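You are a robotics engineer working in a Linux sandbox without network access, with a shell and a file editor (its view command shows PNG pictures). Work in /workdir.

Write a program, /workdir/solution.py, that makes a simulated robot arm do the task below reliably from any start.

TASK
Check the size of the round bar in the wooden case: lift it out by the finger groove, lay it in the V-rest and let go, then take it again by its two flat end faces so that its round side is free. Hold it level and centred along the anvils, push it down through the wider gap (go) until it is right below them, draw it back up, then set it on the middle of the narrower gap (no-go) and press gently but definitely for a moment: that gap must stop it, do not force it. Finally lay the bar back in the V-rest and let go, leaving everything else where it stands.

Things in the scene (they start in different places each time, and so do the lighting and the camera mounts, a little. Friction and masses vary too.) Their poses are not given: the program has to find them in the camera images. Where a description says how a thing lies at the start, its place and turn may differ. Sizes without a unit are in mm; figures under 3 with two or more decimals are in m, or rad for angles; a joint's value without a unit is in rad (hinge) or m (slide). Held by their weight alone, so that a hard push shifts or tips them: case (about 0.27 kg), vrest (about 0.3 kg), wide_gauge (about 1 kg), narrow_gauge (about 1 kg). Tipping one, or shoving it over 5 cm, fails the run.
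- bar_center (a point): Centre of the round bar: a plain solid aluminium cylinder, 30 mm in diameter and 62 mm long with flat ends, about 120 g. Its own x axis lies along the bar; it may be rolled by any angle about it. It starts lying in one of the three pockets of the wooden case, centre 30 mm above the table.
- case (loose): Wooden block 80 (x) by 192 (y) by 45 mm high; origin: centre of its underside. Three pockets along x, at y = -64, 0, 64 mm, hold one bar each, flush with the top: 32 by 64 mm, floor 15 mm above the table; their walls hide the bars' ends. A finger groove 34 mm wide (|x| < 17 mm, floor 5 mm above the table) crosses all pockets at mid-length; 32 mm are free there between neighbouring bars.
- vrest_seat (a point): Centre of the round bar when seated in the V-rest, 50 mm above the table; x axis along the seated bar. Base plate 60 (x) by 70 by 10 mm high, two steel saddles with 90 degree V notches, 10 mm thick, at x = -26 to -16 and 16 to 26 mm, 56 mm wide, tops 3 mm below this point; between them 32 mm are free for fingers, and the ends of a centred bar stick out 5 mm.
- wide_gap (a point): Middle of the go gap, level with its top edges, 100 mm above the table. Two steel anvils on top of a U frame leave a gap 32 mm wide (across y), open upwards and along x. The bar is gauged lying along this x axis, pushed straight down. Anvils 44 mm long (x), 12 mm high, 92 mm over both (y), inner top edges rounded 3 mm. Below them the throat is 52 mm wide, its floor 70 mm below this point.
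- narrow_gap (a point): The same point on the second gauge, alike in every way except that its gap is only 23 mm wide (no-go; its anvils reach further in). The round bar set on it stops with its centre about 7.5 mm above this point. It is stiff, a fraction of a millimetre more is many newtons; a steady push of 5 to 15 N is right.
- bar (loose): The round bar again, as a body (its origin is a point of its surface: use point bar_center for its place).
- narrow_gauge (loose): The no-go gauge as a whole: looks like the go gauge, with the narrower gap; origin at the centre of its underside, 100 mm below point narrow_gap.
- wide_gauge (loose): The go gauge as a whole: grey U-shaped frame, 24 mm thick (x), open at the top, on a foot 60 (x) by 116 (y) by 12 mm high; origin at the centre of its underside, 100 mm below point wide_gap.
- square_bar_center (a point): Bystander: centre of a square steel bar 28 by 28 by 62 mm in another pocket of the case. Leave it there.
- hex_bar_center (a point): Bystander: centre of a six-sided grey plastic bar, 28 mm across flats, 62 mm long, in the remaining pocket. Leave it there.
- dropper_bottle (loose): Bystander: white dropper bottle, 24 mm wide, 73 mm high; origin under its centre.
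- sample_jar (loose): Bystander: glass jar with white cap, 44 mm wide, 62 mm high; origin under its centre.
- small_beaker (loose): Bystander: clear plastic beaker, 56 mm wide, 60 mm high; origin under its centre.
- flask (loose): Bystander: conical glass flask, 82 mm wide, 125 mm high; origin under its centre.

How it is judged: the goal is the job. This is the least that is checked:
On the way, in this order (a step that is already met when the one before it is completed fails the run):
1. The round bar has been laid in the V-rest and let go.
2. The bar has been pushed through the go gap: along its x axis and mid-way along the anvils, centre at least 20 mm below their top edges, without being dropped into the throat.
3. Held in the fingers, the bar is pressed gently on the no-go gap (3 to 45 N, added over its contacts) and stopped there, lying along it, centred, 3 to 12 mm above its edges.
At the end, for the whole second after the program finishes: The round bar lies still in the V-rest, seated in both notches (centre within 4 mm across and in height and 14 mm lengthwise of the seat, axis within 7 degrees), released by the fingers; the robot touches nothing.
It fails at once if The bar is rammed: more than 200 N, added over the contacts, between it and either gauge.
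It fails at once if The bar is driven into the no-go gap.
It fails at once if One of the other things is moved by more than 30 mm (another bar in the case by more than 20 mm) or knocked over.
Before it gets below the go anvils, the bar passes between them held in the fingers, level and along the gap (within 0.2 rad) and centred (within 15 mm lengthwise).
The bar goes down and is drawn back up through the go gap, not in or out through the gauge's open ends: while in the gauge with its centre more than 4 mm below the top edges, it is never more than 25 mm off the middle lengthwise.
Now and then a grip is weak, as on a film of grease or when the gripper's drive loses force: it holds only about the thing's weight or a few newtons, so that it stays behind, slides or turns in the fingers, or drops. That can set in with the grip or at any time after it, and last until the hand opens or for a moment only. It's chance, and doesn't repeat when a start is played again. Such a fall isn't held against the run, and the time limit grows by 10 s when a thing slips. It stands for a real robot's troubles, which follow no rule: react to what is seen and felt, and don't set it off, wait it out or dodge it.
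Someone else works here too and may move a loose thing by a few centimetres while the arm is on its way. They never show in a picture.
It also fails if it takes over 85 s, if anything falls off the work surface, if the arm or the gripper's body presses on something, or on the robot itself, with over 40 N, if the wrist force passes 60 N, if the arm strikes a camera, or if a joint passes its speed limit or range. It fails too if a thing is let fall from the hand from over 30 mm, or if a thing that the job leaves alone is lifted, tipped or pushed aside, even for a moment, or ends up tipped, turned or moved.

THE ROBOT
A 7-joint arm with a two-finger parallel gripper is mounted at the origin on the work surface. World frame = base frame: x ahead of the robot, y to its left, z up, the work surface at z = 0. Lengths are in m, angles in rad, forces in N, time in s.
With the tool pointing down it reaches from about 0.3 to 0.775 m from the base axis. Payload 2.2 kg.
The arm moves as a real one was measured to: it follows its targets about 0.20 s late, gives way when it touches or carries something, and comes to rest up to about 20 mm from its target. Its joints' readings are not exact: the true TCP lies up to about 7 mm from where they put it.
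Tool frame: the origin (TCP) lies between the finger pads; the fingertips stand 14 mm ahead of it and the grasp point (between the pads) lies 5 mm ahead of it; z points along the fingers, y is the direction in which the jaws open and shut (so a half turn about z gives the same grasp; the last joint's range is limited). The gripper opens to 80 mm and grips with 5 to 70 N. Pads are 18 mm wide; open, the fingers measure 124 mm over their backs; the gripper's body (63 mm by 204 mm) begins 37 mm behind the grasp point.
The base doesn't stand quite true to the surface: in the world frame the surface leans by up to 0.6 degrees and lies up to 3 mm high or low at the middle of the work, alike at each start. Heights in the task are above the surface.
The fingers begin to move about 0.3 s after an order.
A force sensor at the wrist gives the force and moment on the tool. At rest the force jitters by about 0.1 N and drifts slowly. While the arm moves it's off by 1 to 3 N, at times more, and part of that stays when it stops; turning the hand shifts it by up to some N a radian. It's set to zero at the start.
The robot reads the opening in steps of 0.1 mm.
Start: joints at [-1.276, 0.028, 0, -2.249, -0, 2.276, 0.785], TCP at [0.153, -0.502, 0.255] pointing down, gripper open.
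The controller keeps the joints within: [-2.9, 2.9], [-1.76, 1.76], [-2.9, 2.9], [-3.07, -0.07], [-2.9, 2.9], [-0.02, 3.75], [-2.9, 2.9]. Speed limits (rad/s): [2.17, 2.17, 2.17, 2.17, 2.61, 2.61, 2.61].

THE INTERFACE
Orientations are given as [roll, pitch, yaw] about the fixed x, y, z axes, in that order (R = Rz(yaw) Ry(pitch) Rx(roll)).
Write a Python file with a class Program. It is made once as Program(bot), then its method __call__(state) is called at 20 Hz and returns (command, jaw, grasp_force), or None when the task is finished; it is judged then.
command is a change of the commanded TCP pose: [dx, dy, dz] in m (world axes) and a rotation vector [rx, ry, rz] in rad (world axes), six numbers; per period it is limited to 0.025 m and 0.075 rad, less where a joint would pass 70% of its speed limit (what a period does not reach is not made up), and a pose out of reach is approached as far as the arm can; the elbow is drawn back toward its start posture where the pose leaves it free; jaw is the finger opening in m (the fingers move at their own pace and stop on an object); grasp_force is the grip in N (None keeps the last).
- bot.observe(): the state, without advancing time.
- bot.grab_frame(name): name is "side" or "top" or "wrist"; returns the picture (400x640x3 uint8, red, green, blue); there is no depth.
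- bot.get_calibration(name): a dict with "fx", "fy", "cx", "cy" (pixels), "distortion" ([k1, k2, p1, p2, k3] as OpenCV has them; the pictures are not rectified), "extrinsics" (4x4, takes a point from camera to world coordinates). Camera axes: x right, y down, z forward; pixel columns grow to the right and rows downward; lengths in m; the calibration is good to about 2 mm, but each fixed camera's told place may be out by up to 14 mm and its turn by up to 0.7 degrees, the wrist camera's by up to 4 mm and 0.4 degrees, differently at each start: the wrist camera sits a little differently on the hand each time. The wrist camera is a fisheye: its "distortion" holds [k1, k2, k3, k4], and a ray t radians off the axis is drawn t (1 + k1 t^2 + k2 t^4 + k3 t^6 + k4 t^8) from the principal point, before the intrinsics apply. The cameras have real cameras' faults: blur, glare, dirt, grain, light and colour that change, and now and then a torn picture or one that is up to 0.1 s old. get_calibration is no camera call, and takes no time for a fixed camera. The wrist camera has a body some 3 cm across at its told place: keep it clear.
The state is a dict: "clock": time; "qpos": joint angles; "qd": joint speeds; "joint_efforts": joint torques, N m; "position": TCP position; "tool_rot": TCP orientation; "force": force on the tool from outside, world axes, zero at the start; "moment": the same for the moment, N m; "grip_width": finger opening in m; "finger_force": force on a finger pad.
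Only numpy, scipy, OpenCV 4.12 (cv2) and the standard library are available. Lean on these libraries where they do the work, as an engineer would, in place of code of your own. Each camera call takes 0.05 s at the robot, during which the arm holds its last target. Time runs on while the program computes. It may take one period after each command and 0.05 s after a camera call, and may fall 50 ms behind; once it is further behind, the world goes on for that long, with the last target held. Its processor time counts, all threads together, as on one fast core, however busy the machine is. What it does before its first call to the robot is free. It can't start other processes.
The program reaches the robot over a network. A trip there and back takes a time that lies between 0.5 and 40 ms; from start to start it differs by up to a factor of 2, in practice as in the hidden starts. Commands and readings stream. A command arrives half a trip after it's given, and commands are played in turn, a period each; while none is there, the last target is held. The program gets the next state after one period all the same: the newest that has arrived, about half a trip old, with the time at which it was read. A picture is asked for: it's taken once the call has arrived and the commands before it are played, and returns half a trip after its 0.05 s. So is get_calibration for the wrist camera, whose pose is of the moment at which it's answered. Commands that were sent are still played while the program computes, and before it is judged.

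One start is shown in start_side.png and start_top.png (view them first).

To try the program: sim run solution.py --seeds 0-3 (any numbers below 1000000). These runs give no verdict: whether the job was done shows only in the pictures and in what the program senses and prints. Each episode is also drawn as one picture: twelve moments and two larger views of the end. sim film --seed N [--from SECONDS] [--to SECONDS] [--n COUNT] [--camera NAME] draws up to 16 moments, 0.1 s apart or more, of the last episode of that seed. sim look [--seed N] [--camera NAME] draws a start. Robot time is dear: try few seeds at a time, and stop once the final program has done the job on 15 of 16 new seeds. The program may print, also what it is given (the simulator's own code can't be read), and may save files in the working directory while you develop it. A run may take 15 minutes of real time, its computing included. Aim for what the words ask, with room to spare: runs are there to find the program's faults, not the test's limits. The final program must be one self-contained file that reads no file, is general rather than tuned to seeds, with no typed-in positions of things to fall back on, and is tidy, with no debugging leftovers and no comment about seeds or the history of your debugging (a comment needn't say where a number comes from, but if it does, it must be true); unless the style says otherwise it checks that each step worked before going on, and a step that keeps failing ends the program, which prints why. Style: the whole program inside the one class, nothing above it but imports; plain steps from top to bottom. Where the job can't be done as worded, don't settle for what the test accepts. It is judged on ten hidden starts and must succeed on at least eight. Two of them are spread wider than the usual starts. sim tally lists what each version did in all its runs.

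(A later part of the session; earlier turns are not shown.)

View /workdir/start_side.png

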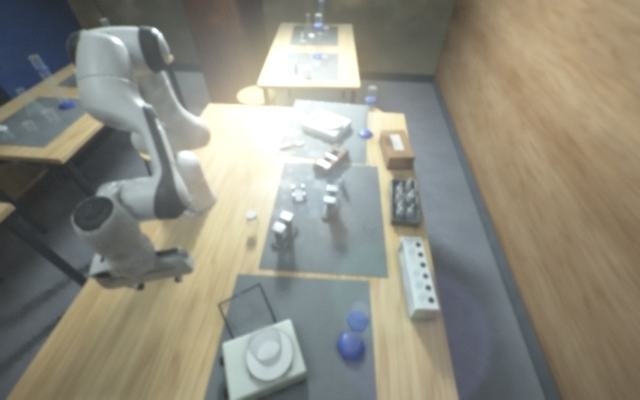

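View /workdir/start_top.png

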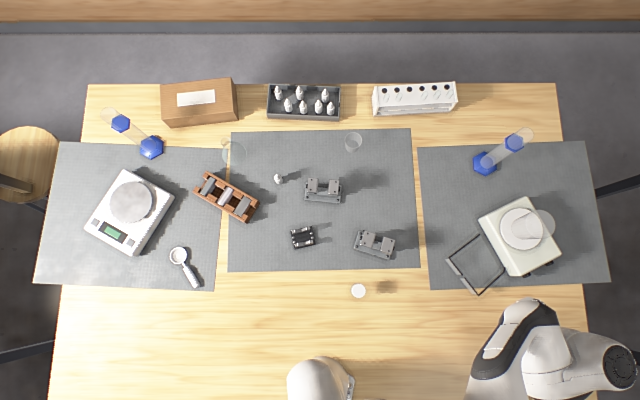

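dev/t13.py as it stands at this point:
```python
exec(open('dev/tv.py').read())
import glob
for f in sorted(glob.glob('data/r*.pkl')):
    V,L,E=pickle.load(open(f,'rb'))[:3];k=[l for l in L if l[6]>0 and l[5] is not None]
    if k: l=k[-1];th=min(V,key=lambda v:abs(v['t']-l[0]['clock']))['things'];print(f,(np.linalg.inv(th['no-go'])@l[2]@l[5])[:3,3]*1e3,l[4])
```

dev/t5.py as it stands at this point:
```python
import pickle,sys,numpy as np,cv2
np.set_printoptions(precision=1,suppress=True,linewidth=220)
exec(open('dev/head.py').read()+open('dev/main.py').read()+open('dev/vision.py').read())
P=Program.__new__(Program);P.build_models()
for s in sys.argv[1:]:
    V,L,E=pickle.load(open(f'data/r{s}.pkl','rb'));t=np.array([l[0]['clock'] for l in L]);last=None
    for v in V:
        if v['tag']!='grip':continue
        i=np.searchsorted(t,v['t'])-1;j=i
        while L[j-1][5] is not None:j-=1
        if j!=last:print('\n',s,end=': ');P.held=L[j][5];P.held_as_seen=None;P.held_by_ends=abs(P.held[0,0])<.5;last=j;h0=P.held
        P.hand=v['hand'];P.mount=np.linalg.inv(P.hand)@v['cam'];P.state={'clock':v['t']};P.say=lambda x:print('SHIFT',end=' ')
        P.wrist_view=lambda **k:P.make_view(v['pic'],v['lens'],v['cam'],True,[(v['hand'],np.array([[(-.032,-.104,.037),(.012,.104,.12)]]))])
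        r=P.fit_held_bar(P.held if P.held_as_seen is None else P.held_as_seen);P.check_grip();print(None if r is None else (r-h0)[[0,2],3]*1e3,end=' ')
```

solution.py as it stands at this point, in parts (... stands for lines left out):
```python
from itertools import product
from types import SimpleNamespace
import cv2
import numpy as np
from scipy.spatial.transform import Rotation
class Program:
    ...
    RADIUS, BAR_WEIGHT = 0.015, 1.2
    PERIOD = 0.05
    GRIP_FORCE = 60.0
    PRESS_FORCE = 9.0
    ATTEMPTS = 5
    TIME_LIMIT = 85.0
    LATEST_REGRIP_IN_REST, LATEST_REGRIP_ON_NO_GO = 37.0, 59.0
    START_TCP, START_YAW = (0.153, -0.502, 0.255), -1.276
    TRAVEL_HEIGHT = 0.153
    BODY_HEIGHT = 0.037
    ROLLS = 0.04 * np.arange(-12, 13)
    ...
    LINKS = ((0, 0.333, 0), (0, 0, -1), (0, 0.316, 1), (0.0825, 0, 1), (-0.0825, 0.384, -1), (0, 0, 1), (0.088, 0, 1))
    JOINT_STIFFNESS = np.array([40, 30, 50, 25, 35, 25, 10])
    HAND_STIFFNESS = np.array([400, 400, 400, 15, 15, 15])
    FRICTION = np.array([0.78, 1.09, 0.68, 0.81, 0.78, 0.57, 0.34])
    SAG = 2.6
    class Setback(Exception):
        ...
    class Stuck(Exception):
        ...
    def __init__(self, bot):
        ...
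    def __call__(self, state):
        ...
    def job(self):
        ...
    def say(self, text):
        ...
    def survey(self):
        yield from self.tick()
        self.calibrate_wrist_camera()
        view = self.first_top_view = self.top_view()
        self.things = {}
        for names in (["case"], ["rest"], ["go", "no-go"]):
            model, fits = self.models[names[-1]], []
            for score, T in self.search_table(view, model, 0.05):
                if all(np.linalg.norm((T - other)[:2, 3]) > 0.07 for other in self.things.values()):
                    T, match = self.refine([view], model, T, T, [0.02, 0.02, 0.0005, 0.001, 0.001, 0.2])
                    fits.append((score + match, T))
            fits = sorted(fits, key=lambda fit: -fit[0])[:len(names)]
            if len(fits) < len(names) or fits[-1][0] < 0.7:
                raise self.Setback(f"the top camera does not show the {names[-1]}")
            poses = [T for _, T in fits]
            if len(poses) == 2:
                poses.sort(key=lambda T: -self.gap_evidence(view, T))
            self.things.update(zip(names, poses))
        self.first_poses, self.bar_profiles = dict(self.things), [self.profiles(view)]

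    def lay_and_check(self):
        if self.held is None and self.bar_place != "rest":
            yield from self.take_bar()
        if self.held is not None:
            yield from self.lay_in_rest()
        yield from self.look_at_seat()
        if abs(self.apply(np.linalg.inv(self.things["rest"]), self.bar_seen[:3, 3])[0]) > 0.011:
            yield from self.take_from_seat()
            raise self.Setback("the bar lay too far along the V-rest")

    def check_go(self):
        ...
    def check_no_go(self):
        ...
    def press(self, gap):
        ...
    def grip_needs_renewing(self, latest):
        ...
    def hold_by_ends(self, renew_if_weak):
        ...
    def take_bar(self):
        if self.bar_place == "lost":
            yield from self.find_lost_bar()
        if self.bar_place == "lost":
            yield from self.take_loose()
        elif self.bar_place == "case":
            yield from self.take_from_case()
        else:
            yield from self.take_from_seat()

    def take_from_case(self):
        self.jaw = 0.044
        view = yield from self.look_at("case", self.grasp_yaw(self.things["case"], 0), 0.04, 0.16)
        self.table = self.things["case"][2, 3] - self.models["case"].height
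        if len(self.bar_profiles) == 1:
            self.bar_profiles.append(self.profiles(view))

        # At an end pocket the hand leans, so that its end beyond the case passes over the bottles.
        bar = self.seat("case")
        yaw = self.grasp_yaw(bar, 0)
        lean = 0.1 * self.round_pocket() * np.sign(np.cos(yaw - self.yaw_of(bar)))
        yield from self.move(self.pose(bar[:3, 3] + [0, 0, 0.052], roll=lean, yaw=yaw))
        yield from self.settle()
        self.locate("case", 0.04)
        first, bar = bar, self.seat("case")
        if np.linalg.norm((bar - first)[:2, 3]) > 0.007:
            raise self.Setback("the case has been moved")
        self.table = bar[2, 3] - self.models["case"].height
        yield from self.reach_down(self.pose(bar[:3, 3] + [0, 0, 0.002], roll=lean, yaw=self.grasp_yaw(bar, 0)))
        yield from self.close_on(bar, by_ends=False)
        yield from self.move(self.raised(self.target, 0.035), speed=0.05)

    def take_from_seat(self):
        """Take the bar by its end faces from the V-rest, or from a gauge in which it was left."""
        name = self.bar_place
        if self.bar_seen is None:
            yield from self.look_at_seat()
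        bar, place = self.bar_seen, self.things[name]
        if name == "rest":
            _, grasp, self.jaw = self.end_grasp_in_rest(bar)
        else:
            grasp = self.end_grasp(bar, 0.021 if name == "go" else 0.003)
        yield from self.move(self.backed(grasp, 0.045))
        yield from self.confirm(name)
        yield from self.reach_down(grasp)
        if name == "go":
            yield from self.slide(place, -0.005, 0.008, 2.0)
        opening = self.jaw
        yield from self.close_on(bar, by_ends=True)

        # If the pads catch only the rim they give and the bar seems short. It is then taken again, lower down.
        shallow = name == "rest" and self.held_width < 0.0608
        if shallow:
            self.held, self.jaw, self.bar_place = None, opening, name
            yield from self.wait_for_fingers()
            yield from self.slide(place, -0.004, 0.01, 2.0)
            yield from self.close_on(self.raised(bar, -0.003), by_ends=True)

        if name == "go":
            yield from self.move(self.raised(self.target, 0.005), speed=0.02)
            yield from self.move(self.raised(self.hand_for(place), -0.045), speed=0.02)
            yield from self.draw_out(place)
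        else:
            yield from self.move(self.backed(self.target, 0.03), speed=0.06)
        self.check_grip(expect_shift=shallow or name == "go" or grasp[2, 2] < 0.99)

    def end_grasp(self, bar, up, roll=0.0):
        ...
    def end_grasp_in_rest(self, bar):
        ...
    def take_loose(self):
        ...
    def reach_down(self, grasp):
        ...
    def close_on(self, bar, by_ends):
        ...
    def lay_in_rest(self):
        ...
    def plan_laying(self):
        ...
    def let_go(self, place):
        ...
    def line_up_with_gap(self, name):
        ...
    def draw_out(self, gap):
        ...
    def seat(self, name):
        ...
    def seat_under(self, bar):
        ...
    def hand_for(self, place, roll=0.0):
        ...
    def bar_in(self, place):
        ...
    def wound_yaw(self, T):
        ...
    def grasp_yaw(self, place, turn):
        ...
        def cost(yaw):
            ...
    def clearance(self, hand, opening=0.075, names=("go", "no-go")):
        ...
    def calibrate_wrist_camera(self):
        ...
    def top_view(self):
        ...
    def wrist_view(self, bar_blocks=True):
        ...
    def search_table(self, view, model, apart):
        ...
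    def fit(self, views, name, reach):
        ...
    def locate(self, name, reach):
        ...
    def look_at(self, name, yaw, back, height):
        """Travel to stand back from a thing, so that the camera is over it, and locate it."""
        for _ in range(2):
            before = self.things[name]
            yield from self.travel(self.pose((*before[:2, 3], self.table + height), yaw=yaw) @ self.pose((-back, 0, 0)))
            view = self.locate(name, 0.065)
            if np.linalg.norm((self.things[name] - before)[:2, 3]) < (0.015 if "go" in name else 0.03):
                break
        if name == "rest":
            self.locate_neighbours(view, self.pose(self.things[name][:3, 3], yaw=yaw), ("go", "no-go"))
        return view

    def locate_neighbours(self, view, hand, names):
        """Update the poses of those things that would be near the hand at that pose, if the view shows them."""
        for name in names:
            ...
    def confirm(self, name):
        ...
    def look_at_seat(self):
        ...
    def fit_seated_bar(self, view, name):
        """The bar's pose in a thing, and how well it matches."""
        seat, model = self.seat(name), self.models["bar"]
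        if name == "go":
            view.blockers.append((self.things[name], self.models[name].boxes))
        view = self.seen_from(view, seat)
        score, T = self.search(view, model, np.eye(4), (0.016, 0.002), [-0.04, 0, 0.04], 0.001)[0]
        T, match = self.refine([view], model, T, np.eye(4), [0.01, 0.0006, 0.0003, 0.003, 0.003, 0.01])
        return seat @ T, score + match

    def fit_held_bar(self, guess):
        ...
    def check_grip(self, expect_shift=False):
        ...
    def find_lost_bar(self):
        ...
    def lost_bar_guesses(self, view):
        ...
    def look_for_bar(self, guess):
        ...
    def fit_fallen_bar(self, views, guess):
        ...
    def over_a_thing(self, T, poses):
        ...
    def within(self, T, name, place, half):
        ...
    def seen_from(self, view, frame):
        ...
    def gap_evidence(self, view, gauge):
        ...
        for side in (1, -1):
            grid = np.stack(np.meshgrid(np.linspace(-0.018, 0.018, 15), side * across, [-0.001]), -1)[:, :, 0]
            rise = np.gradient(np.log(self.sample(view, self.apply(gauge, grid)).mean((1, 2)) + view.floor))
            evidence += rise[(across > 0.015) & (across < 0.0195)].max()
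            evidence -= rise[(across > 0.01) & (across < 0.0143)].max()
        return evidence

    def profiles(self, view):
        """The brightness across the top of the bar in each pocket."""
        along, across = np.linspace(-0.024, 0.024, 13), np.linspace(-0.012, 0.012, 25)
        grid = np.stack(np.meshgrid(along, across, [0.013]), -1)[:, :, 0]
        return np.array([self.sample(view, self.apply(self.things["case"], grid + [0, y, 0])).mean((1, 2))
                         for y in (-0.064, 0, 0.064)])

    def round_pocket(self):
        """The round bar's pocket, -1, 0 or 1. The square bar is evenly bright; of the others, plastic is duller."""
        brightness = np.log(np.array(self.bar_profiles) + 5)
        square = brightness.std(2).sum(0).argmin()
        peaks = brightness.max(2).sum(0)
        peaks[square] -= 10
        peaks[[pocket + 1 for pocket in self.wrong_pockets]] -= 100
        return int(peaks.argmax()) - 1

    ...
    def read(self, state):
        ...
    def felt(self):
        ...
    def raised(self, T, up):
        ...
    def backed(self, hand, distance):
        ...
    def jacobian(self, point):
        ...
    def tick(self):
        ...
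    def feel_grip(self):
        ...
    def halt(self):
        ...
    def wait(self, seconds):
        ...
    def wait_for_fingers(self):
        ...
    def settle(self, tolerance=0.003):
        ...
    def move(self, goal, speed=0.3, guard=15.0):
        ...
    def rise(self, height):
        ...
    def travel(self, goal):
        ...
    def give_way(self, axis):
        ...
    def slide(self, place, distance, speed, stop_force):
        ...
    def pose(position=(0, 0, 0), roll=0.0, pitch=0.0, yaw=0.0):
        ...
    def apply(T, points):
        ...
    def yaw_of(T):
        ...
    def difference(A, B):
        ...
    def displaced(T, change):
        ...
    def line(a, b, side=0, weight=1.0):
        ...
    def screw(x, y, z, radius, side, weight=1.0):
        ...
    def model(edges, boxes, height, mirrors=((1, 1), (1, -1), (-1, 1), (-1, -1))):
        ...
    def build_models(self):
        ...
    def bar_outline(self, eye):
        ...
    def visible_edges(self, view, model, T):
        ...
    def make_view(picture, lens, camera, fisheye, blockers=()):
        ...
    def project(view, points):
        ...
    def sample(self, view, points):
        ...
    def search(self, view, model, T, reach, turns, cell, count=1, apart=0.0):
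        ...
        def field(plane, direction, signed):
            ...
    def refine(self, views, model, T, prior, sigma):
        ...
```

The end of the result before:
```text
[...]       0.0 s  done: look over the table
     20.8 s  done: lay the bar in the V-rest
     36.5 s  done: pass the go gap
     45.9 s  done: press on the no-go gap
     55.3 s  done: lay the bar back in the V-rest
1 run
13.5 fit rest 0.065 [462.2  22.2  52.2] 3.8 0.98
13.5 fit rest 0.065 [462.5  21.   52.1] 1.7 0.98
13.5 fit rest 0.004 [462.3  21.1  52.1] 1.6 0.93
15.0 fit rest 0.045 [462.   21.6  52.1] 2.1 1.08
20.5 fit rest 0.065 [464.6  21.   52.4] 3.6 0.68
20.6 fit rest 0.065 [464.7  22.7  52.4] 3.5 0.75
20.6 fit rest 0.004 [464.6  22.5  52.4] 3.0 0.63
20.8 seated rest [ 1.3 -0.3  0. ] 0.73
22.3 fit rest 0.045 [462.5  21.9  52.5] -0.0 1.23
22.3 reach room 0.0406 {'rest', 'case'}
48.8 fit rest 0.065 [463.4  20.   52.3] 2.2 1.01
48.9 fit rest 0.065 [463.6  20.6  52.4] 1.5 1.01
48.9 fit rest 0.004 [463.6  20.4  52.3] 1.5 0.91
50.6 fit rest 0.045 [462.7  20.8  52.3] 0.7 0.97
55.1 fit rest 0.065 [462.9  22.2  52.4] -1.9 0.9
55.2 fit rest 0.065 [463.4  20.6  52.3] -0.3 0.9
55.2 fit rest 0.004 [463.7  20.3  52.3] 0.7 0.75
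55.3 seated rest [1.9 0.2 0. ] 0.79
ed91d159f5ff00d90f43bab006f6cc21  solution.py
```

```bash
cd /workdir && cat > dev/t15.py <<'E'
exec(open('dev/t5.py').read().split('for s in')[0])
import glob
np.set_printoptions(precision=2)
P.round_pocket=lambda:0;R={True:[],False:[]}
for f in sorted(glob.glob('data/r*.pkl')):
    V,L,E=pickle.load(open(f,'rb'))[:3]
    if 'table' not in V[0]: continue
    for v in V:
        if not v['fish'] or not v['fits'] or v['fits'][0][0]!='rest':continue
        T=v['fits'][-1][1] if v['fits'][-1][0]=='rest' else v['fits'][0][1]
        if v['hand'][2,3]-v['table']<.12 or v['hand'][2,3]-v['table']>.15: continue
        P.things=dict(v['things']);P.things['rest']=T=P.pose(T[:3,3],yaw=P.yaw_of(T))
        w=P.make_view(v['pic'],v['lens'],v['cam'],True,v['blockers'][:1])
        b,m=P.fit_seated_bar(w,'rest')
        def br(xs,ys,z): return P.sample(w,P.apply(T,np.stack(np.meshgrid(xs,ys,[z]),-1)[:,:,0])).mean(2)
        mid=br(np.linspace(-.008,.008,9),np.linspace(-.011,.011,15),.012)
        ring=np.r_[br(np.linspace(-.06,.06,15),[-.06,.06],-.05).ravel(),br([-.06,.06],np.linspace(-.06,.06,15),-.05).ravel()]
        R[v['held'] is None].append((m,mid.mean(1).max()/np.median(ring),mid.mean()/np.median(ring),int(f[6:-4])))
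for k,r in R.items():
    r=np.array(r);print(k,len(r));print(np.percentile(r[:,:3],[0,2,10,50,90,98,100],axis=0).T)
    print(r[np.argsort(r[:,0]*(1 if k else -1))[:6]]);print(r[np.argsort(r[:,1]*(1 if k else -1))[:6]])
E
python3 dev/t15.py
```

```text
True 93
[[0.59 0.73 0.85 0.97 1.1  1.17 1.19]
 [0.22 1.37 1.64 2.29 4.87 5.89 6.15]
 [0.11 1.05 1.1  1.49 2.6  2.92 3.08]]
[[  0.59   0.22   0.11 113.  ]
 [  0.71   3.68   2.3  122.  ]
 [  0.74   4.83   2.9  113.  ]
 [  0.74   3.51   2.16 122.  ]
 [  0.8    2.28   1.19  16.  ]
 [  0.81   4.76   2.85 113.  ]]
[[  0.59   0.22   0.11 113.  ]
 [  0.99   1.32   1.1    6.  ]
 [  0.99   1.38   1.09   6.  ]
 [  1.     1.38   1.1    6.  ]
 [  0.93   1.38   1.12   6.  ]
 [  1.16   1.59   1.04  12.  ]]
False 127
[[0.31 0.35 0.39 0.51 0.67 0.75 0.81]
 [0.   0.   0.   0.2  0.46 0.67 0.69]
 [0.   0.   0.   0.14 0.35 0.48 0.56]]
[[ 0.81  0.04  0.03 20.  ]
 [ 0.79  0.04  0.03 20.  ]
 [ 0.79  0.04  0.01 12.  ]
 [ 0.72  0.13  0.07 12.  ]
 [ 0.72  0.    0.    5.  ]
 [ 0.71  0.    0.    5.  ]]
[[  0.53   0.69   0.56 122.  ]
 [  0.44   0.67   0.32   6.  ]
 [  0.47   0.67   0.32   6.  ]
 [  0.57   0.67   0.53 122.  ]
 [  0.51   0.67   0.34   6.  ]
 [  0.53   0.64   0.29   6.  ]]
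```

```bash
cd /workdir && python3 - <<'E'
m=open('dev/main.py').read()
def R(s,a,b):
    assert s.count(a)==1,(s.count(a),a);return s.replace(a,b)
m=R(m,'''        return seat @ T, score + match
''','''        if name == "rest":
            # The bar's top is brighter than the table round it, while the base plate of an empty V-rest is darker.
            ring = 0.07 * np.exp(1j * np.linspace(0, 2 * np.pi, 40))
            table = np.median(self.sample(view, np.c_[ring.real, ring.imag, np.full(40, -0.05)][None]).mean(2))
            top = self.profile(view, np.eye(4), 0.008).max()
            match += 0.25 * np.log(np.clip(top / (table + 1), 0.25, 4))
        return seat @ T, score + match
''')
a=m.index('    def profiles(self');b=m.index('    def round_pocket')
m=m[:a]+'''    def profile(self, view, bar, half_length):
        """The brightness across the top of a bar at that pose."""
        along, across = np.linspace(-half_length, half_length, 13), np.linspace(-0.012, 0.012, 25)
        grid = np.stack(np.meshgrid(along, across, [0.013]), -1)[:, :, 0]
        return self.sample(view, self.apply(bar, grid)).mean((1, 2))

    def pocket_profiles(self, view):
        return [self.profile(view, self.things["case"] @ self.pose((0, y, 0)), 0.024) for y in (-0.064, 0, 0.064)]

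'''+m[b:]
m=m.replace('self.profiles(view)','self.pocket_profiles(view)')
m=R(m,'''        if self.held is None and self.bar_place != "rest":
            yield from self.take_bar()
''','''        if self.bar_place == "lost":
            yield from self.find_lost_bar()
        if self.bar_place not in ("hand", "rest"):
            yield from self.take_bar()
''')
m=R(m,'''        if self.bar_place == "lost":
            yield from self.find_lost_bar()
        if self.bar_place == "lost":
''','''        if self.bar_place == "lost" and self.bar_seen is None:
            yield from self.find_lost_bar()
        if self.bar_place == "lost":
''')
open('dev/main.py','w').write(m)
E
cat dev/head.py dev/main.py dev/vision.py > solution.py; python3 dev/t15.py | grep -A1 -e True -e False; python3 dev/t15.py | sed -n 5,8p; awk 'length>120{print NR": "length}' solution.py; sed -n 1,395p solution.py
```

```bash
cd /workdir && sed -n 395,770p solution.py
```

```text
True 93
[[0.25 1.01 1.06 1.17 1.39 1.45 1.47]
--
False 127
[[-0.04  0.02  0.06  0.22  0.37  0.47  0.48]
[[  0.25   0.22   0.11 113.  ]
 [  1.     2.28   1.19  16.  ]
 [  1.01   1.38   1.12   6.  ]
 [  1.01   2.23   1.55  15.  ]
from itertools import product
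from types import SimpleNamespace

import cv2
import numpy as np
from scipy.spatial.transform import Rotation


class Program:
    """Gauges the round bar: case, V-rest, go gap, no-go gap, V-rest.

    Poses are 4x4 matrices. The hand frame has its origin at the grasp point, z up the fingers, y across the jaws and
    x towards the wrist camera. Steps that move the arm are generators, which yield one command per period.
    """

    RADIUS, BAR_WEIGHT = 0.015, 1.2
    PERIOD = 0.05
    GRIP_FORCE = 60.0
    PRESS_FORCE = 9.0
    ATTEMPTS = 5
    TIME_LIMIT = 85.0
    LATEST_REGRIP_IN_REST, LATEST_REGRIP_ON_NO_GO = 37.0, 59.0
    START_TCP, START_YAW = (0.153, -0.502, 0.255), -1.276
    TRAVEL_HEIGHT = 0.153
    BODY_HEIGHT = 0.037
    ROLLS = 0.04 * np.arange(-12, 13)

    # The arm's kinematics (a, d, sign of the twist), and its stiffness, friction and sag as fitted to test moves.
    LINKS = ((0, 0.333, 0), (0, 0, -1), (0, 0.316, 1), (0.0825, 0, 1), (-0.0825, 0.384, -1), (0, 0, 1), (0.088, 0, 1))
    JOINT_STIFFNESS = np.array([40, 30, 50, 25, 35, 25, 10])
    HAND_STIFFNESS = np.array([400, 400, 400, 15, 15, 15])
    FRICTION = np.array([0.78, 1.09, 0.68, 0.81, 0.78, 0.57, 0.34])
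    SAG = 2.6

    class Setback(Exception):
        """A step did not work out and is to be tried again."""

    class Stuck(Exception):
        """Going on would do harm."""

    def __init__(self, bot):
        self.bot = bot
        self.build_models()
        self.hand_in_tool = self.pose((0, 0, 0.005), roll=np.pi)
        self.read(bot.observe())

        self.target = self.hand
        self.commanded = self.pose(self.START_TCP, roll=np.pi, yaw=self.START_YAW) @ self.hand_in_tool
        self.recent_targets = [self.hand] * 6
        self.trim, self.sliding = np.zeros(6), np.zeros(7)
        self.force, self.force_zero, self.push = np.zeros(3), np.zeros(3), 0.0
        self.jaw = 0.08

        self.lens = self.mount = self.first_top_view = self.first_poses = None
        self.things = {}            # poses of "case", "rest", "go" and "no-go"
        self.seen_close = set()     # those of them that the wrist camera has located
        self.table = 0.0            # the table's height as the arm measures it
        self.bar_profiles, self.wrong_pockets, self.tried_guesses = [], set(), []
        self.bar_place = "case"     # one of the things, "hand" or "lost"
        self.bar_seen = None        # the bar's pose, if it has just been seen in that place
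        self.held = None            # the bar's pose in the hand
        self.held_as_seen = None    # the same as the wrist camera showed it
        self.held_by_ends, self.held_width, self.grip_sure = False, 0.0, False
        self.extra_time = 0.0
        self.steps = self.job()

    def __call__(self, state):
        self.read(state)
        self.force += 0.5 * (np.asarray(state["force"]) - self.force)
        if self.held is None and state["clock"] > self.TIME_LIMIT + self.extra_time - 1:
            self.say("stopping: the time is up")
            return None
        return next(self.steps, None)

    # ------------------------------------------------------------------ the job

    def job(self):
        steps = (("look over the table", self.survey),
                 ("lay the bar in the V-rest", self.lay_and_check),
                 ("pass the go gap", self.check_go),
                 ("press on the no-go gap", self.check_no_go),
                 ("lay the bar back in the V-rest", self.lay_and_check))
        for name, step in steps:
            for _ in range(self.ATTEMPTS):
                try:
                    yield from step()
                    self.say(f"done: {name}")
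                    break
                except self.Setback as why:
                    self.say(f"setback: {why}")
                    self.bar_seen = None
                    self.halt()
                except self.Stuck as why:
                    self.say(f"stopping: {why}")
                    return
            else:
                self.say(f"stopping: could not {name} in {self.ATTEMPTS} attempts")
                return

    def say(self, text):
        print(f"{self.state['clock']:5.1f} s  {text}")

    def survey(self):
        yield from self.tick()
        self.calibrate_wrist_camera()
        view = self.first_top_view = self.top_view()
        self.things = {}
        for names in (["case"], ["rest"], ["go", "no-go"]):
            model, fits = self.models[names[-1]], []
            for score, T in self.search_table(view, model, 0.05):
                if all(np.linalg.norm((T - other)[:2, 3]) > 0.07 for other in self.things.values()):
                    T, match = self.refine([view], model, T, T, [0.02, 0.02, 0.0005, 0.001, 0.001, 0.2])
                    fits.append((score + match, T))
            fits = sorted(fits, key=lambda fit: -fit[0])[:len(names)]
            if len(fits) < len(names) or fits[-1][0] < 0.7:
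                raise self.Setback(f"the top camera does not show the {names[-1]}")
            poses = [T for _, T in fits]
            if len(poses) == 2:
                poses.sort(key=lambda T: -self.gap_evidence(view, T))
            self.things.update(zip(names, poses))
        self.first_poses, self.bar_profiles = dict(self.things), [self.pocket_profiles(view)]

    def lay_and_check(self):
        if self.bar_place == "lost":
            yield from self.find_lost_bar()
        if self.bar_place not in ("hand", "rest"):
            yield from self.take_bar()
        if self.held is not None:
            yield from self.lay_in_rest()
        yield from self.look_at_seat()
        if abs(self.apply(np.linalg.inv(self.things["rest"]), self.bar_seen[:3, 3])[0]) > 0.011:
            yield from self.take_from_seat()
            raise self.Setback("the bar lay too far along the V-rest")

    def check_go(self):
        yield from self.hold_by_ends(renew_if_weak=True)
        gap = yield from self.line_up_with_gap("go")
        if self.grip_needs_renewing(self.LATEST_REGRIP_IN_REST):
            raise self.Setback("the grip is too weak to enter the go gap")
        yield from self.slide(gap, -0.030 - self.bar_in(gap)[2], 0.025, 8.0)
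        yield from self.wait(0.2)
        deepest = self.hand
        yield from self.draw_out(gap)
        self.check_grip()
        if (gap - deepest @ self.held)[2, 3] < 0.026:
            raise self.Setback("the bar did not get below the go anvils")

    def check_no_go(self):
        yield from self.hold_by_ends(renew_if_weak=False)
        gap = yield from self.line_up_with_gap("no-go")
        yield from self.slide(gap, 0.001 - self.bar_in(gap)[2], 0.014, 2.5)
        pressed = yield from self.press(gap)
        self.check_grip()
        if not 0.002 < self.bar_in(gap)[2] < 0.0135:
            self.grip_sure = False
            yield from self.lay_in_rest()
            raise self.Setback("the bar did not come to rest on the no-go gap")
        if not pressed or self.grip_needs_renewing(self.LATEST_REGRIP_ON_NO_GO):
            yield from self.let_go("no-go")
        if not pressed:
            raise self.Setback("the bar gave way in the fingers on the no-go gap")

    def press(self, gap):
        """Press the bar on the gap. True if it bore the force steadily without sinking."""
        self.halt()
        steady, touch = 0, self.bar_in(gap)[2]
        for _ in range(60):
            shortfall = self.PRESS_FORCE - self.felt()[2]
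            self.push = np.clip(self.push + 0.15 * shortfall, 0, 2 * self.PRESS_FORCE)
            self.give_way(gap[:3, 1])
            yield from self.tick()
            steady = steady + 1 if abs(shortfall) < 3 else 0
            if steady == 18 or touch - self.bar_in(gap)[2] > 0.005:
                break
        self.halt()
        yield from self.wait(0.15)
        return steady == 18

    # ------------------------------------------------------------------ taking the bar

    def grip_needs_renewing(self, latest):
        """True if the grip is in doubt and it is early enough to take the bar afresh."""
        return not self.grip_sure and self.state["clock"] < latest + self.extra_time

    def hold_by_ends(self, renew_if_weak):
        for _ in range(self.ATTEMPTS):
            if self.held is None:
                yield from self.take_bar()
            if self.held_by_ends and not (renew_if_weak and self.grip_needs_renewing(self.LATEST_REGRIP_IN_REST)):
                return
            self.say("laying the bar in the V-rest to take it afresh")
            yield from self.lay_in_rest()
        raise self.Setback("there is no firm grip on the bar's ends")

    def take_bar(self):
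        if self.bar_place == "lost" and self.bar_seen is None:
            yield from self.find_lost_bar()
        if self.bar_place == "lost":
            yield from self.take_loose()
        elif self.bar_place == "case":
            yield from self.take_from_case()
        else:
            yield from self.take_from_seat()

    def take_from_case(self):
        self.jaw = 0.044
        view = yield from self.look_at("case", self.grasp_yaw(self.things["case"], 0), 0.04, 0.16)
        self.table = self.things["case"][2, 3] - self.models["case"].height
        if len(self.bar_profiles) == 1:
            self.bar_profiles.append(self.pocket_profiles(view))

        # At an end pocket the hand leans, so that its end beyond the case passes over the bottles.
        bar = self.seat("case")
        yaw = self.grasp_yaw(bar, 0)
        lean = 0.1 * self.round_pocket() * np.sign(np.cos(yaw - self.yaw_of(bar)))
        yield from self.move(self.pose(bar[:3, 3] + [0, 0, 0.052], roll=lean, yaw=yaw))
        yield from self.settle()
        self.locate("case", 0.04)
        first, bar = bar, self.seat("case")
        if np.linalg.norm((bar - first)[:2, 3]) > 0.007:
            raise self.Setback("the case has been moved")
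        self.table = bar[2, 3] - self.models["case"].height
        yield from self.reach_down(self.pose(bar[:3, 3] + [0, 0, 0.002], roll=lean, yaw=self.grasp_yaw(bar, 0)))
        yield from self.close_on(bar, by_ends=False)
        yield from self.move(self.raised(self.target, 0.035), speed=0.05)

    def take_from_seat(self):
        """Take the bar by its end faces from the V-rest, or from a gauge in which it was left."""
        name = self.bar_place
        if self.bar_seen is None:
            yield from self.look_at_seat()
        bar, place = self.bar_seen, self.things[name]
        if name == "rest":
            _, grasp, self.jaw = self.end_grasp_in_rest(bar)
        else:
            grasp = self.end_grasp(bar, 0.021 if name == "go" else 0.003)
        yield from self.move(self.backed(grasp, 0.045))
        yield from self.confirm(name)
        yield from self.reach_down(grasp)
        if name == "go":
            yield from self.slide(place, -0.005, 0.008, 2.0)
        opening = self.jaw
        yield from self.close_on(bar, by_ends=True)

        # If the pads catch only the rim they give and the bar seems short. It is then taken again, lower down.
        shallow = name == "rest" and self.held_width < 0.0608
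        if shallow:
            self.held, self.jaw, self.bar_place = None, opening, name
            yield from self.wait_for_fingers()
            yield from self.slide(place, -0.004, 0.01, 2.0)
            yield from self.close_on(self.raised(bar, -0.003), by_ends=True)

        if name == "go":
            yield from self.move(self.raised(self.target, 0.005), speed=0.02)
            yield from self.move(self.raised(self.hand_for(place), -0.045), speed=0.02)
            yield from self.draw_out(place)
        else:
            yield from self.move(self.backed(self.target, 0.03), speed=0.06)
        self.check_grip(expect_shift=shallow or name == "go" or grasp[2, 2] < 0.99)

    def end_grasp(self, bar, up, roll=0.0):
        """The hand's pose on the bar's end faces, that far above its axis and rolled about it."""
        level = self.pose(bar[:3, 3], roll=roll, yaw=self.grasp_yaw(bar, np.pi / 2) + np.pi / 2)
        return level @ self.pose((0, 0, up), yaw=-np.pi / 2)

    def end_grasp_in_rest(self, bar):
        """The merit, pose and opening of the plainest end grasp that stays clear of the gauges.

        Next to a gauge the fingers take the end faces higher up, open less, or lean past the anvils.
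        """
        plain = self.end_grasp(bar, 0.003)
        room = self.clearance(plain) - 0.002
        if room > 0:
            return 0.0, plain, 0.075
        options = [(room, plain, 0.075)]
        for up, roll in product((0.016, 0.011), self.ROLLS[::3]):
            grasp = self.end_grasp(bar, up, roll)
            for opening in (0.075, 0.069):
                cost = 0.05 * (up - 0.003) + 0.004 * abs(roll) + 0.2 * (0.075 - opening)
                options.append((min(self.clearance(grasp, opening) - 0.002, 0) - cost, grasp, opening))
        return max(options, key=lambda option: option[0])

    def take_loose(self):
        """Take the bar from where it fell, with the grasp that stays clearest of the things round it."""
        bar, options = self.bar_seen, []
        self.jaw = 0.08
        for by_ends, rolls in ((True, (0, 0.3, -0.3, 0.6, -0.6)), (False, (0, 0.15, -0.15, 0.3, -0.3))):
            for roll in rolls:
                turn = np.pi / 2 * by_ends
                level = self.pose(bar[:3, 3], roll=roll, yaw=self.grasp_yaw(bar, turn) + turn)
                grasp = level @ self.pose((0, 0, 0.002), yaw=-turn)
                opening = 0.08 if by_ends else 0.056
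                room = min(self.clearance(grasp, opening, self.things), 0.008)
                options.append((room - 0.004 * abs(roll) - 0.1 * by_ends * max(abs(bar[2, 0]) - 0.1, 0),
                                room, grasp, opening, by_ends))
        _, room, grasp, self.jaw, by_ends = max(options, key=lambda option: option[0])
        if room < -0.003:
            raise self.Stuck("the bar has fallen where the hand has no room to take it")
        above = self.backed(grasp, (self.table + 0.13 - grasp[2, 3]) / grasp[2, 2])
        yield from self.move(above)
        yield from self.move(self.backed(grasp, 0.035), speed=0.12)
        yield from self.reach_down(grasp)
        yield from self.close_on(bar, by_ends)
        yield from self.move(above, speed=0.1)
        self.grip_sure = self.grip_sure and by_ends
        self.check_grip(expect_shift=True)

    def reach_down(self, grasp):
        self.force_zero = self.force.copy()
        yield from self.move(grasp, speed=0.06, guard=7.0)
        yield from self.settle(0.001)

    def close_on(self, bar, by_ends):
        opening, self.bar_seen = self.jaw, None
        self.jaw, least, most = (0.050, 0.058, 0.064) if by_ends else (0.016, 0.0282, 0.0305)
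        yield from self.wait_for_fingers()
        found = self.state["grip_width"]
        skew = 0.003 if self.bar_place == "lost" else 0.0
        if not least < found < most + skew:
            if self.bar_place == "case" and found > 0.024:
                self.wrong_pockets.add(self.round_pocket())
            elif self.bar_place == "case":
                self.bar_place = "lost"
            self.jaw = opening
            yield from self.wait_for_fingers()
            raise self.Setback(f"the fingers closed to {found * 1000:.1f} mm, which is not the round bar")

        # Closing centres the bar between the pads and turns it square to them.
        bar = np.linalg.inv(self.hand) @ bar
        pitch = 0.0 if by_ends else -np.arctan(bar[2, 0] / bar[0, 0])
        self.held = self.pose(bar[:3, 3] * [1, 0, 1], pitch=pitch, yaw=np.pi / 2 * by_ends)
        self.held_by_ends, self.held_width, self.held_as_seen = by_ends, min(found, most), None
        self.bar_place, self.grip_sure = "hand", found < most

    # ------------------------------------------------------------------ placing the bar

    def lay_in_rest(self):
        yaw = self.grasp_yaw(self.things["rest"], self.yaw_of(self.held))
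        yield from self.look_at("rest", yaw, 0.05, 0.13 - self.held[2, 3])
        self.check_grip()
        shift, roll = self.plan_laying()
        yield from self.move(self.backed(self.hand_for(self.things["rest"] @ shift, roll), 0.045))
        closer = yield from self.confirm("rest")
        self.things["rest"] = self.displaced(closer, self.difference(self.things["rest"], closer) / 2)
        seat = self.things["rest"] @ shift
        self.force_zero = self.force.copy()
        yield from self.move(self.raised(self.hand_for(seat, roll), 0.008), speed=0.08, guard=7.0)
        yield from self.settle(0.001)
        self.force_zero = self.force.copy()

        # In a weak grip the bar stays in the notches and slides up between the pads with hardly any force.
        touched = yield from self.slide(seat, -0.014, 0.014, 2.5)
        height = (self.hand - self.hand_for(seat, roll))[2, 3]
        if height > (0.006 if self.grip_sure else 0.02) and self.clearance(self.hand) > 0.003:
            raise self.Setback("the bar met something above the V-rest's seat")
        if touched and self.grip_sure and abs(height) < 0.004:
            self.table = seat[2, 3] + height - self.models["rest"].height
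        yield from self.let_go("rest")

    def plan_laying(self):
        """A shift along the V-rest and a roll about the bar that keep the hand, now and later, clear of the gauges."""
        seat, shifts = self.things["rest"], [self.pose((x, 0, 0)) for x in (0, 0.004, -0.004, 0.007, -0.007)]
        shift = max(shifts, key=lambda shift: self.end_grasp_in_rest(seat @ shift)[0] - 0.1 * abs(shift[0, 3]))
        rolls = [roll for roll in self.ROLLS if self.held_by_ends or abs(roll) < 0.3]
        return shift, max(rolls, key=lambda roll: -0.002 * abs(roll) + min(
            self.clearance(self.hand_for(seat @ shift, roll), self.held_width + 0.007), 0.003))

    def let_go(self, place):
        roomy = self.clearance(self.target, self.held_width + 0.013) > 0
        self.held, self.jaw, self.bar_place = None, self.held_width + (0.013 if roomy else 0.007), place
        yield from self.wait_for_fingers()
        if self.state["grip_width"] < self.held_width + 0.005:
            raise self.Stuck("the fingers do not open")
        yield from self.move(self.backed(self.target, 0.07 if place == "rest" else 0.04), speed=0.12)

    def line_up_with_gap(self, name):
        """Bring the bar level over a gauge's gap, and return the gap's pose."""
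        for _ in range(2):
            yaw = self.grasp_yaw(self.things[name], np.pi / 2)
            view = yield from self.look_at(name, yaw, 0.052, 0.143 - self.held[2, 3])
            if (self.gap_evidence(view, self.things[name]) > 0) == (name == "go"):
                break
            self.things["go"], self.things["no-go"] = self.things["no-go"], self.things["go"]
            self.seen_close -= {name}
        else:
            raise self.Setback(f"neither gauge shows the {name} gap")
        self.check_grip()
        gap = self.things[name]
        yield from self.move(self.raised(self.hand_for(gap), 0.024), speed=0.12)
        yield from self.confirm(name)
        yield from self.settle(0.0006)
        self.force_zero = self.force.copy()
        return gap

    def draw_out(self, gap):
```

```text
    def draw_out(self, gap):
        """Draw the bar straight up through the go gap, backing off and centring again if it catches."""
        for _ in range(3):
            if not (yield from self.slide(gap, 0.022 - self.bar_in(gap)[2], 0.03, 5.0)):
                return
            yield from self.move(self.raised(self.hand_for(gap), self.bar_in(gap)[2] - 0.002))
        raise self.Stuck("the bar catches in the go gap")

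    def seat(self, name):
        """Where the bar comes to lie in a thing."""
        offset = {"case": (0, 0.064 * self.round_pocket(), 0), "rest": (0, 0, 0),
                  "go": (0, 0, -0.055), "no-go": (0, 0, 0.0075)}[name]
        return self.things[name] @ self.pose(offset)

    def seat_under(self, bar):
        """The thing that a bar falling from that pose is likely to land in, or "lost"."""
        for name in self.things:
            along, across, above = self.apply(np.linalg.inv(self.seat(name)), bar[:3, 3])
            if abs(along) < 0.012 and abs(across) < 0.012 and above < (0.11 if name == "go" else 0.08):
                return name
        return "lost"

    def hand_for(self, place, roll=0.0):
        """The hand pose that lays the held bar at a place, along its x axis and rolled about it.

        A bar that has swung in the fingers is levelled only as far as the wrist can tilt with ease.
        """
        turn, swing = self.yaw_of(self.held), -np.arcsin(self.held[2, 0])
        slant = swing - np.clip(swing, -0.25, 0.25)
        bar = self.pose(place[:3, 3] + [0, 0, 0.028 * abs(slant)], roll, slant, self.grasp_yaw(place, turn) + turn)
        return bar @ np.linalg.inv(self.held)

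    def bar_in(self, place):
        """The held bar's centre in the frame of a place."""
        return (np.linalg.inv(place) @ self.hand @ self.held)[:3, 3]

    def wound_yaw(self, T):
        """A hand pose's yaw, with the whole turns that keep the last joint in its range."""
        middle = np.pi / 4 + np.arctan2(T[1, 3], T[0, 3])
        return middle + (self.yaw_of(T) - middle + np.pi) % (2 * np.pi) - np.pi

    def grasp_yaw(self, place, turn):
        """The hand's yaw at that turn from a place's x axis: the nearer of the two that the last joint allows."""
        def cost(yaw):
            last_joint = abs(np.pi / 4 + np.arctan2(place[1, 3], place[0, 3]) - yaw)
            return abs(yaw - self.wound_yaw(self.target)) + 0.5 * last_joint + 10 * (last_joint > 2.55)
        return min(self.yaw_of(place) - turn + np.pi * np.arange(-2, 3), key=cost)

    def clearance(self, hand, opening=0.075, names=("go", "no-go")):
        """How far the hand's body, camera and fingers stay from the tops of these things, coming down to that pose."""
        finger = opening / 2 + 0.011
        parts = np.array([(0, 0, 0.032, 0.102, self.BODY_HEIGHT), (0.069, 0, 0.02, 0.02, 0.062),
                          (0, finger, 0.011, 0.011, -0.009), (0, -finger, 0.011, 0.011, -0.009)])
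        spread = np.stack(np.meshgrid(np.linspace(0, 1, 7), np.linspace(0, 1, 9), [1]), -1).reshape(-1, 1, 3)
        room = np.inf
        for name in names:
            model, T = self.models[name], self.things[name]
            tops = model.boxes[:, 0] + spread * (model.boxes[:, 1] - model.boxes[:, 0])
            T = self.pose((*T[:2, 3], self.table + model.height + 0.001), yaw=self.yaw_of(T))
            tops = self.apply(np.linalg.inv(hand) @ T, tops).reshape(-1, 1, 3)
            doubt = 0.005 if name in self.seen_close else 0.03
            beside = (np.abs(tops[..., :2] - parts[:, :2]) - parts[:, 2:4]).max(2) - doubt
            room = min(room, np.maximum(beside, parts[:, 4] - tops[..., 2]).min())
        return room

    # ------------------------------------------------------------------ looking

    def calibrate_wrist_camera(self):
        """Correct the camera's told place on the hand so that the open finger pads appear where they are."""
        self.lens = self.bot.get_calibration("wrist")
        mount = np.linalg.inv(self.hand) @ self.lens["extrinsics"]
        shifts = []
        for _ in range(3):
            view = self.make_view(self.bot.grab_frame("wrist"), self.lens, mount, True)
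            normal, pull = 0.002 * np.eye(3), np.zeros(3)
            for pad in self.pads:
                T = self.search(view, pad, np.eye(4), 0.008, [0], 0.0005)[0][1]
                T, match = self.refine([view], pad, T, T, [0.01, 0.01] + [1e-5] * 4)
                ray = self.apply(T, pad.ends.mean((0, 1))) - mount[:3, 3]
                across = (np.eye(3) - np.outer(ray, ray) / (ray @ ray)) * (match > 0.45)
                normal, pull = normal + across, pull + across @ T[:3, 3]
            shifts.append(np.linalg.solve(normal, pull))
        self.mount = self.pose(-np.median(shifts, axis=0)) @ mount

    def top_view(self):
        lens = self.bot.get_calibration("top")
        picture = np.median([self.bot.grab_frame("top") for _ in range(3)], axis=0).astype(np.uint8)
        return self.make_view(picture, lens, lens["extrinsics"], False)

    def wrist_view(self, bar_blocks=True):
        picture = self.bot.grab_frame("wrist")
        self.read(self.bot.observe())
        pad = self.state["grip_width"] / 2
        parts = np.array([[(-0.032, -0.104, self.BODY_HEIGHT), (0.012, 0.104, 0.12)],
                          [(-0.014, pad, -0.01), (0.009, pad + 0.02, self.BODY_HEIGHT)],
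                          [(-0.014, -pad - 0.02, -0.01), (0.009, -pad, self.BODY_HEIGHT)]])
        corners = np.array([(0.032, 0.015, 0.007), (0.032, 0.012, 0.012), (0.032, 0.007, 0.015)])
        blockers = [(self.hand, parts if bar_blocks or self.held is None else parts[:1])]
        if bar_blocks and self.bar_place not in ("case", "lost"):
            bar = self.seat(self.bar_place) if self.held is None else self.hand @ self.held
            blockers.append((bar, np.stack([-corners, corners], 1)))
        return self.make_view(picture, self.lens, self.hand @ self.mount, True, blockers)

    def search_table(self, view, model, apart):
        return self.search(view, model, self.pose((0.53, 0, model.height)), (0.27, 0.5),
                           np.arange(-np.pi / 2, np.pi / 2, 0.09), 0.0025, 8, apart)

    def fit(self, views, name, reach):
        """A thing's pose near where it was last seen, and how well it matches."""
        model, last = self.models[name], self.things[name]
        guess = self.pose((*last[:2, 3], self.table + model.height), yaw=self.yaw_of(last))
        turns = np.arange(-0.4, 0.41, 0.05) if reach > 0.02 else np.arange(-0.1, 0.11, 0.02)
        score, T = self.search(views[-1], model, guess, reach, turns, 0.0015 if reach > 0.02 else 0.001)[0]
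        height, lean = {"case": (0.006, 0.006), "rest": (0.0005, 0.002)}.get(name, (0.003, 0.006))
        T, match = self.refine(views, model, T, T, [0.02, 0.02, height, lean, lean, 0.2])
        found = self.pose(T[:3, 3], yaw=self.yaw_of(T)), score + match
        if reach < 0.02 or name not in self.seen_close:
            return found

        # Shadows can look like a half-hidden thing, so it has moved only if it matches clearly better elsewhere.
        if np.linalg.norm((T - last)[:2, 3]) < 0.008:
            return found[0], found[1] + 0.06
        T, match = self.fit(views, name, 0.004)
        return found if found[1] > match + 0.12 else (T, match + 0.06)

    def locate(self, name, reach):
        """Update a thing's pose from two wrist pictures that agree, and return the last view."""
        earlier_view = earlier = None
        for _ in range(5):
            view = self.wrist_view()
            T, match = self.fit([view], name, reach)
            if match < 0.62:
                continue
            if earlier is not None and np.all(np.abs(self.difference(T, earlier)) < [0.002] * 3 + [0.06] * 3):
                self.things[name] = T
                self.things[name] = self.fit([earlier_view, view], name, 0.004)[0]
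                self.seen_close.add(name)
                return view
            earlier_view, earlier = view, T
        raise self.Setback(f"the wrist camera does not show the {name}")

    def look_at(self, name, yaw, back, height):
        """Travel to stand back from a thing, so that the camera is over it, and locate it."""
        for _ in range(2):
            before = self.things[name]
            yield from self.travel(self.pose((*before[:2, 3], self.table + height), yaw=yaw) @ self.pose((-back, 0, 0)))
            view = self.locate(name, 0.065)
            if np.linalg.norm((self.things[name] - before)[:2, 3]) < (0.015 if "go" in name else 0.03):
                break
        if name == "rest":
            self.locate_neighbours(view, self.pose(self.things[name][:3, 3], yaw=yaw), ("go", "no-go"))
        return view

    def locate_neighbours(self, view, hand, names):
        """Update the poses of those things that would be near the hand at that pose, if the view shows them."""
        for name in names:
            if self.clearance(hand, names=[name]) < 0.03:
                T, match = self.fit([view], name, 0.04)
                if match > 0.85:
                    self.things[name] = T
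                    self.seen_close.add(name)

    def confirm(self, name):
        """Make sure, just before going down, that nobody has moved a thing. Returns its pose as seen from here."""
        yield from self.settle()
        for _ in range(2):
            T, match = self.fit([self.wrist_view()], name, 0.045)
            moved = np.linalg.norm((T - self.things[name])[:2, 3])
            if match < 0.75 or (name == "rest" and 0.007 < moved < 0.012):
                return self.things[name]
            if moved < 0.007:
                return T
        self.things[name] = T
        raise self.Setback(f"the {name} has been moved")

    def look_at_seat(self):
        """Locate the bar in the V-rest or the gauge where it should lie."""
        name, self.jaw = self.bar_place, 0.075
        back, height = (0.045, 0.125) if name == "rest" else (0.066, 0.15)
        yield from self.look_at(name, self.grasp_yaw(self.things[name], np.pi / 2), back, height)
        for _ in range(3):
            bar, match = self.fit_seated_bar(self.wrist_view(bar_blocks=False), name)
            if match > (0.55 if name == "go" else 0.72):
                self.bar_seen = bar
                return
        self.bar_place = "lost"
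        raise self.Setback(f"the bar is not lying in the {name}")

    def fit_seated_bar(self, view, name):
        """The bar's pose in a thing, and how well it matches."""
        seat, model = self.seat(name), self.models["bar"]
        if name == "go":
            view.blockers.append((self.things[name], self.models[name].boxes))
        view = self.seen_from(view, seat)
        score, T = self.search(view, model, np.eye(4), (0.016, 0.002), [-0.04, 0, 0.04], 0.001)[0]
        T, match = self.refine([view], model, T, np.eye(4), [0.01, 0.0006, 0.0003, 0.003, 0.003, 0.01])
        if name == "rest":
            # The bar's top is brighter than the table round it, while the base plate of an empty V-rest is darker.
            ring = 0.07 * np.exp(1j * np.linspace(0, 2 * np.pi, 40))
            table = np.median(self.sample(view, np.c_[ring.real, ring.imag, np.full(40, -0.05)][None]).mean(2))
            top = self.profile(view, np.eye(4), 0.008).max()
            match += 0.25 * np.log(np.clip(top / (table + 1), 0.25, 4))
        return seat @ T, score + match

    def fit_held_bar(self, guess):
        """The bar's pose in the hand as the wrist camera shows it, or None if it is not clear."""
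        model, by_ends = self.models["bar"], self.held_by_ends
        sigma = [0.0015, 0.0005, 0.0015, 0.003, 0.003, 0.02] if by_ends else [0.003, 0.0005, 0.002, 0.003, 0.03, 0.003]
        for _ in range(2):
            view = self.seen_from(self.wrist_view(bar_blocks=False), self.hand)
            near, match = self.refine([view], model, guess, guess, sigma)
            if match > 0.55:
                return near
        found = [self.search(view, model, self.pose((0, 0, z), pitch=pitch, yaw=np.pi / 2 * by_ends),
                             (0.016, 0.001), [0], 0.001)[0]
                 for z in np.arange(-0.022, 0.013, 0.003) for pitch in ([0] if by_ends else np.arange(-0.6, 0.61, 0.2))]
        fits = [self.refine([view], model, T, T, sigma) for _, T in sorted(found, key=lambda hit: -hit[0])[:4]]
        far, best = max(fits, key=lambda fit: fit[1] - 8 * np.linalg.norm((fit[0] - guess)[:3, 3]))
        return far if best > max(match + 0.1, 0.5) else None

    def check_grip(self, expect_shift=False):
        """See how the bar lies in the fingers. If it has slid or turned, follow it and distrust the grip.

        Glare makes the bar look a little nearer than it is, so later looks are compared with the first one.
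        """
        first = self.held_as_seen is None
        before = self.held if first else self.held_as_seen
        seen = self.fit_held_bar(before)
        if seen is None:
            return
        change = self.difference(seen, before)
        shift = np.linalg.norm(change[:3])
        if shift > (0.0016 if self.held_by_ends and not first else 0.004) or np.linalg.norm(change[3:]) > 0.08:
            self.held, self.held_as_seen = self.displaced(self.held, change), seen
            if not expect_shift:
                self.say(f"the bar has shifted by {shift * 1000:.0f} mm in the fingers")
                self.grip_sure = False
        elif first:
            self.held_as_seen = seen
            if self.held_by_ends:
                sight = self.mount[:3, 3] - self.held[:3, 3]
                across = change[0] - change[2] * sight[0] / sight[2]
                self.held = self.displaced(self.held, [across * (1 if expect_shift else 0.5), 0, 0, 0, 0, change[5]])

    def find_lost_bar(self):
        """Clear the top camera's view, see what has changed since the start, and look there with the wrist camera."""
        self.jaw = 0.08
        yield from self.rise(self.table + self.TRAVEL_HEIGHT)
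        swing = self.START_YAW - np.arctan2(self.target[1, 3], self.target[0, 3])
        yield from self.move(self.pose(self.START_TCP, yaw=self.wound_yaw(self.target) + swing), speed=0.32)
        yield from self.wait(0.3)
        for guess in self.lost_bar_guesses(self.top_view())[:2]:
            self.tried_guesses.append(guess)
            if (yield from self.look_for_bar(guess)):
                return
        self.bar_place = "case"
        raise self.Setback("the bar is nowhere to be seen outside the case")

    def lost_bar_guesses(self, view):
        """Bar-shaped changes in the top picture, likeliest first. The empty pocket and moved things change it too."""
        first = self.first_top_view
        change = np.log((view.image + view.floor) / (first.image + first.floor))
        change -= np.median(change[::4, ::4], axis=(0, 1))
        view.image = 100 * np.exp(change)
        size = cv2.blur(np.abs(change).mean(2), (7, 7))
        guesses = []
        for score, T in self.search_table(view, self.models["bar"], 0.035):
            column, row = np.clip(self.project(view, T[:3, 3]).astype(int), 0, np.array(size.shape[::-1]) - 1)
            weight = score * min(size[row, column], 0.12)
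            if weight > 0.022 and 0.3 < np.hypot(*T[:2, 3]) < 0.775:
                tried = sum(np.linalg.norm((T - other)[:2, 3]) < 0.02 for other in self.tried_guesses)
                guesses.append((weight * 0.3 ** (self.over_a_thing(T, self.first_poses) + 1.5 * tried), T))
        return [T for _, T in sorted(guesses, key=lambda guess: -guess[0])]

    def look_for_bar(self, guess):
        """Look from two places for the bar near a guess. True if it is there."""
        views = []
        over = self.pose((*guess[:2, 3], self.table + 0.16), yaw=self.grasp_yaw(guess, np.pi / 2))
        for back in (0.06, 0.0):
            yield from self.travel(over @ self.pose((-back, 0, 0)))
            views.append(self.wrist_view())
        self.locate_neighbours(views[0], self.raised(over, -0.145), list(self.things))
        T, match = self.fit_fallen_bar(views, guess)
        if match < 0.8:
            return False
        self.bar_place = self.seat_under(T)
        if self.bar_place != "lost" and abs((T - self.seat(self.bar_place))[2, 3]) > 0.008:
            self.bar_place = "lost"
        self.bar_seen = T if self.bar_place == "lost" else None
        return True

    def fit_fallen_bar(self, views, guess):
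        """The bar's pose on the table, on top of a thing or leaning on one, and how well it matches."""
        model, fits = self.models["bar"], []
        lying = [(height, 0) for height in (self.RADIUS, 0.027, 0.05, 0.06, 0.107, 0.115)]
        taken = {"case": (0.03, 0.09, 0.055), "rest": (0.03, 0.03, 0.04),
                 "go": (0.02, 0.05, 0.035), "no-go": (0.02, 0.05, 0.035)}
        for height, pitch in lying + [(0.03, 0.55), (0.03, -0.55)]:
            T = self.pose((*guess[:2, 3], self.table + height), pitch=pitch, yaw=self.yaw_of(guess))
            score, T = self.search(views[0], model, T, 0.06, np.arange(-0.35, 0.36, 0.07), 0.0015)[0]
            rise, lean = (0.005, 0.15) if pitch else (0.001, 0.02)
            T, match = self.refine(views, model, T, T, [0.02, 0.02, rise, lean, lean, 0.2])
            borne = height < 0.04 or self.over_a_thing(T, self.things)
            if borne and not any(self.within(T, name, self.things[name], half) for name, half in taken.items()):
                fits.append((T, score + match + 0.1 * (height == self.RADIUS)))
        return max(fits, key=lambda fit: fit[1], default=(None, 0))

    def over_a_thing(self, T, poses):
        return any(self.within(T, name, place, (0.045, 0.11 if name == "case" else 0.045, 0.2))
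                   for name, place in poses.items())

    def within(self, T, name, place, half):
        """True if a pose's origin is in the box of these half sizes round the underside of a thing at a place."""
        return np.all(np.abs(self.apply(np.linalg.inv(place), T[:3, 3]) + [0, 0, self.models[name].height]) < half)

    def seen_from(self, view, frame):
        """The same view with that frame as its world."""
        inverse = np.linalg.inv(frame)
        return SimpleNamespace(**{**vars(view), "camera": inverse @ view.camera,
                                  "blockers": [(inverse @ T, boxes) for T, boxes in view.blockers]})

    def gap_evidence(self, view, gauge):
        """Positive if the anvils' bright tops begin where the go gap ends, negative for the no-go gap."""
        across = np.arange(0.008, 0.0225, 0.0005)
        evidence = 0.0
        for side in (1, -1):
            grid = np.stack(np.meshgrid(np.linspace(-0.018, 0.018, 15), side * across, [-0.001]), -1)[:, :, 0]
            rise = np.gradient(np.log(self.sample(view, self.apply(gauge, grid)).mean((1, 2)) + view.floor))
            evidence += rise[(across > 0.015) & (across < 0.0195)].max()
            evidence -= rise[(across > 0.01) & (across < 0.0143)].max()
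        return evidence

    def profile(self, view, bar, half_length):
        """The brightness across the top of a bar at that pose."""
        along, across = np.linspace(-half_length, half_length, 13), np.linspace(-0.012, 0.012, 25)
        grid = np.stack(np.meshgrid(along, across, [0.013]), -1)[:, :, 0]
        return self.sample(view, self.apply(bar, grid)).mean((1, 2))

    def pocket_profiles(self, view):
        return [self.profile(view, self.things["case"] @ self.pose((0, y, 0)), 0.024) for y in (-0.064, 0, 0.064)]

    def round_pocket(self):
        """The round bar's pocket, -1, 0 or 1. The square bar is evenly bright; of the others, plastic is duller."""
        brightness = np.log(np.array(self.bar_profiles) + 5)
        square = brightness.std(2).sum(0).argmin()
        peaks = brightness.max(2).sum(0)
        peaks[square] -= 10
        peaks[[pocket + 1 for pocket in self.wrong_pockets]] -= 100
        return int(peaks.argmax()) - 1

    # ------------------------------------------------------------------ moving

    def read(self, state):
        self.state = state
        self.hand = self.pose(state["position"], *state["tool_rot"]) @ self.hand_in_tool

    def felt(self):
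        return self.force - self.force_zero

    def raised(self, T, up):
        return self.displaced(T, [0, 0, up, 0, 0, 0])

    def backed(self, hand, distance):
        """A hand pose drawn back along its fingers."""
        return hand @ self.pose((0, 0, distance))

    def jacobian(self, point):
        T, axes, origins = np.eye(4), [], []
        for (a, d, twist), angle in zip(self.LINKS, self.state["qpos"]):
            c, s, straight = np.cos(angle), np.sin(angle), 1 - abs(twist)
            T = T @ [[c, -s, 0, a], [s * straight, c * straight, -twist, -d * twist],
                     [s * twist, c * twist, straight, d * straight], [0, 0, 0, 1]]
            axes.append(T[:3, 2])
            origins.append(T[:3, 3])
        return np.c_[np.cross(axes, point - np.array(origins)), axes].T
```

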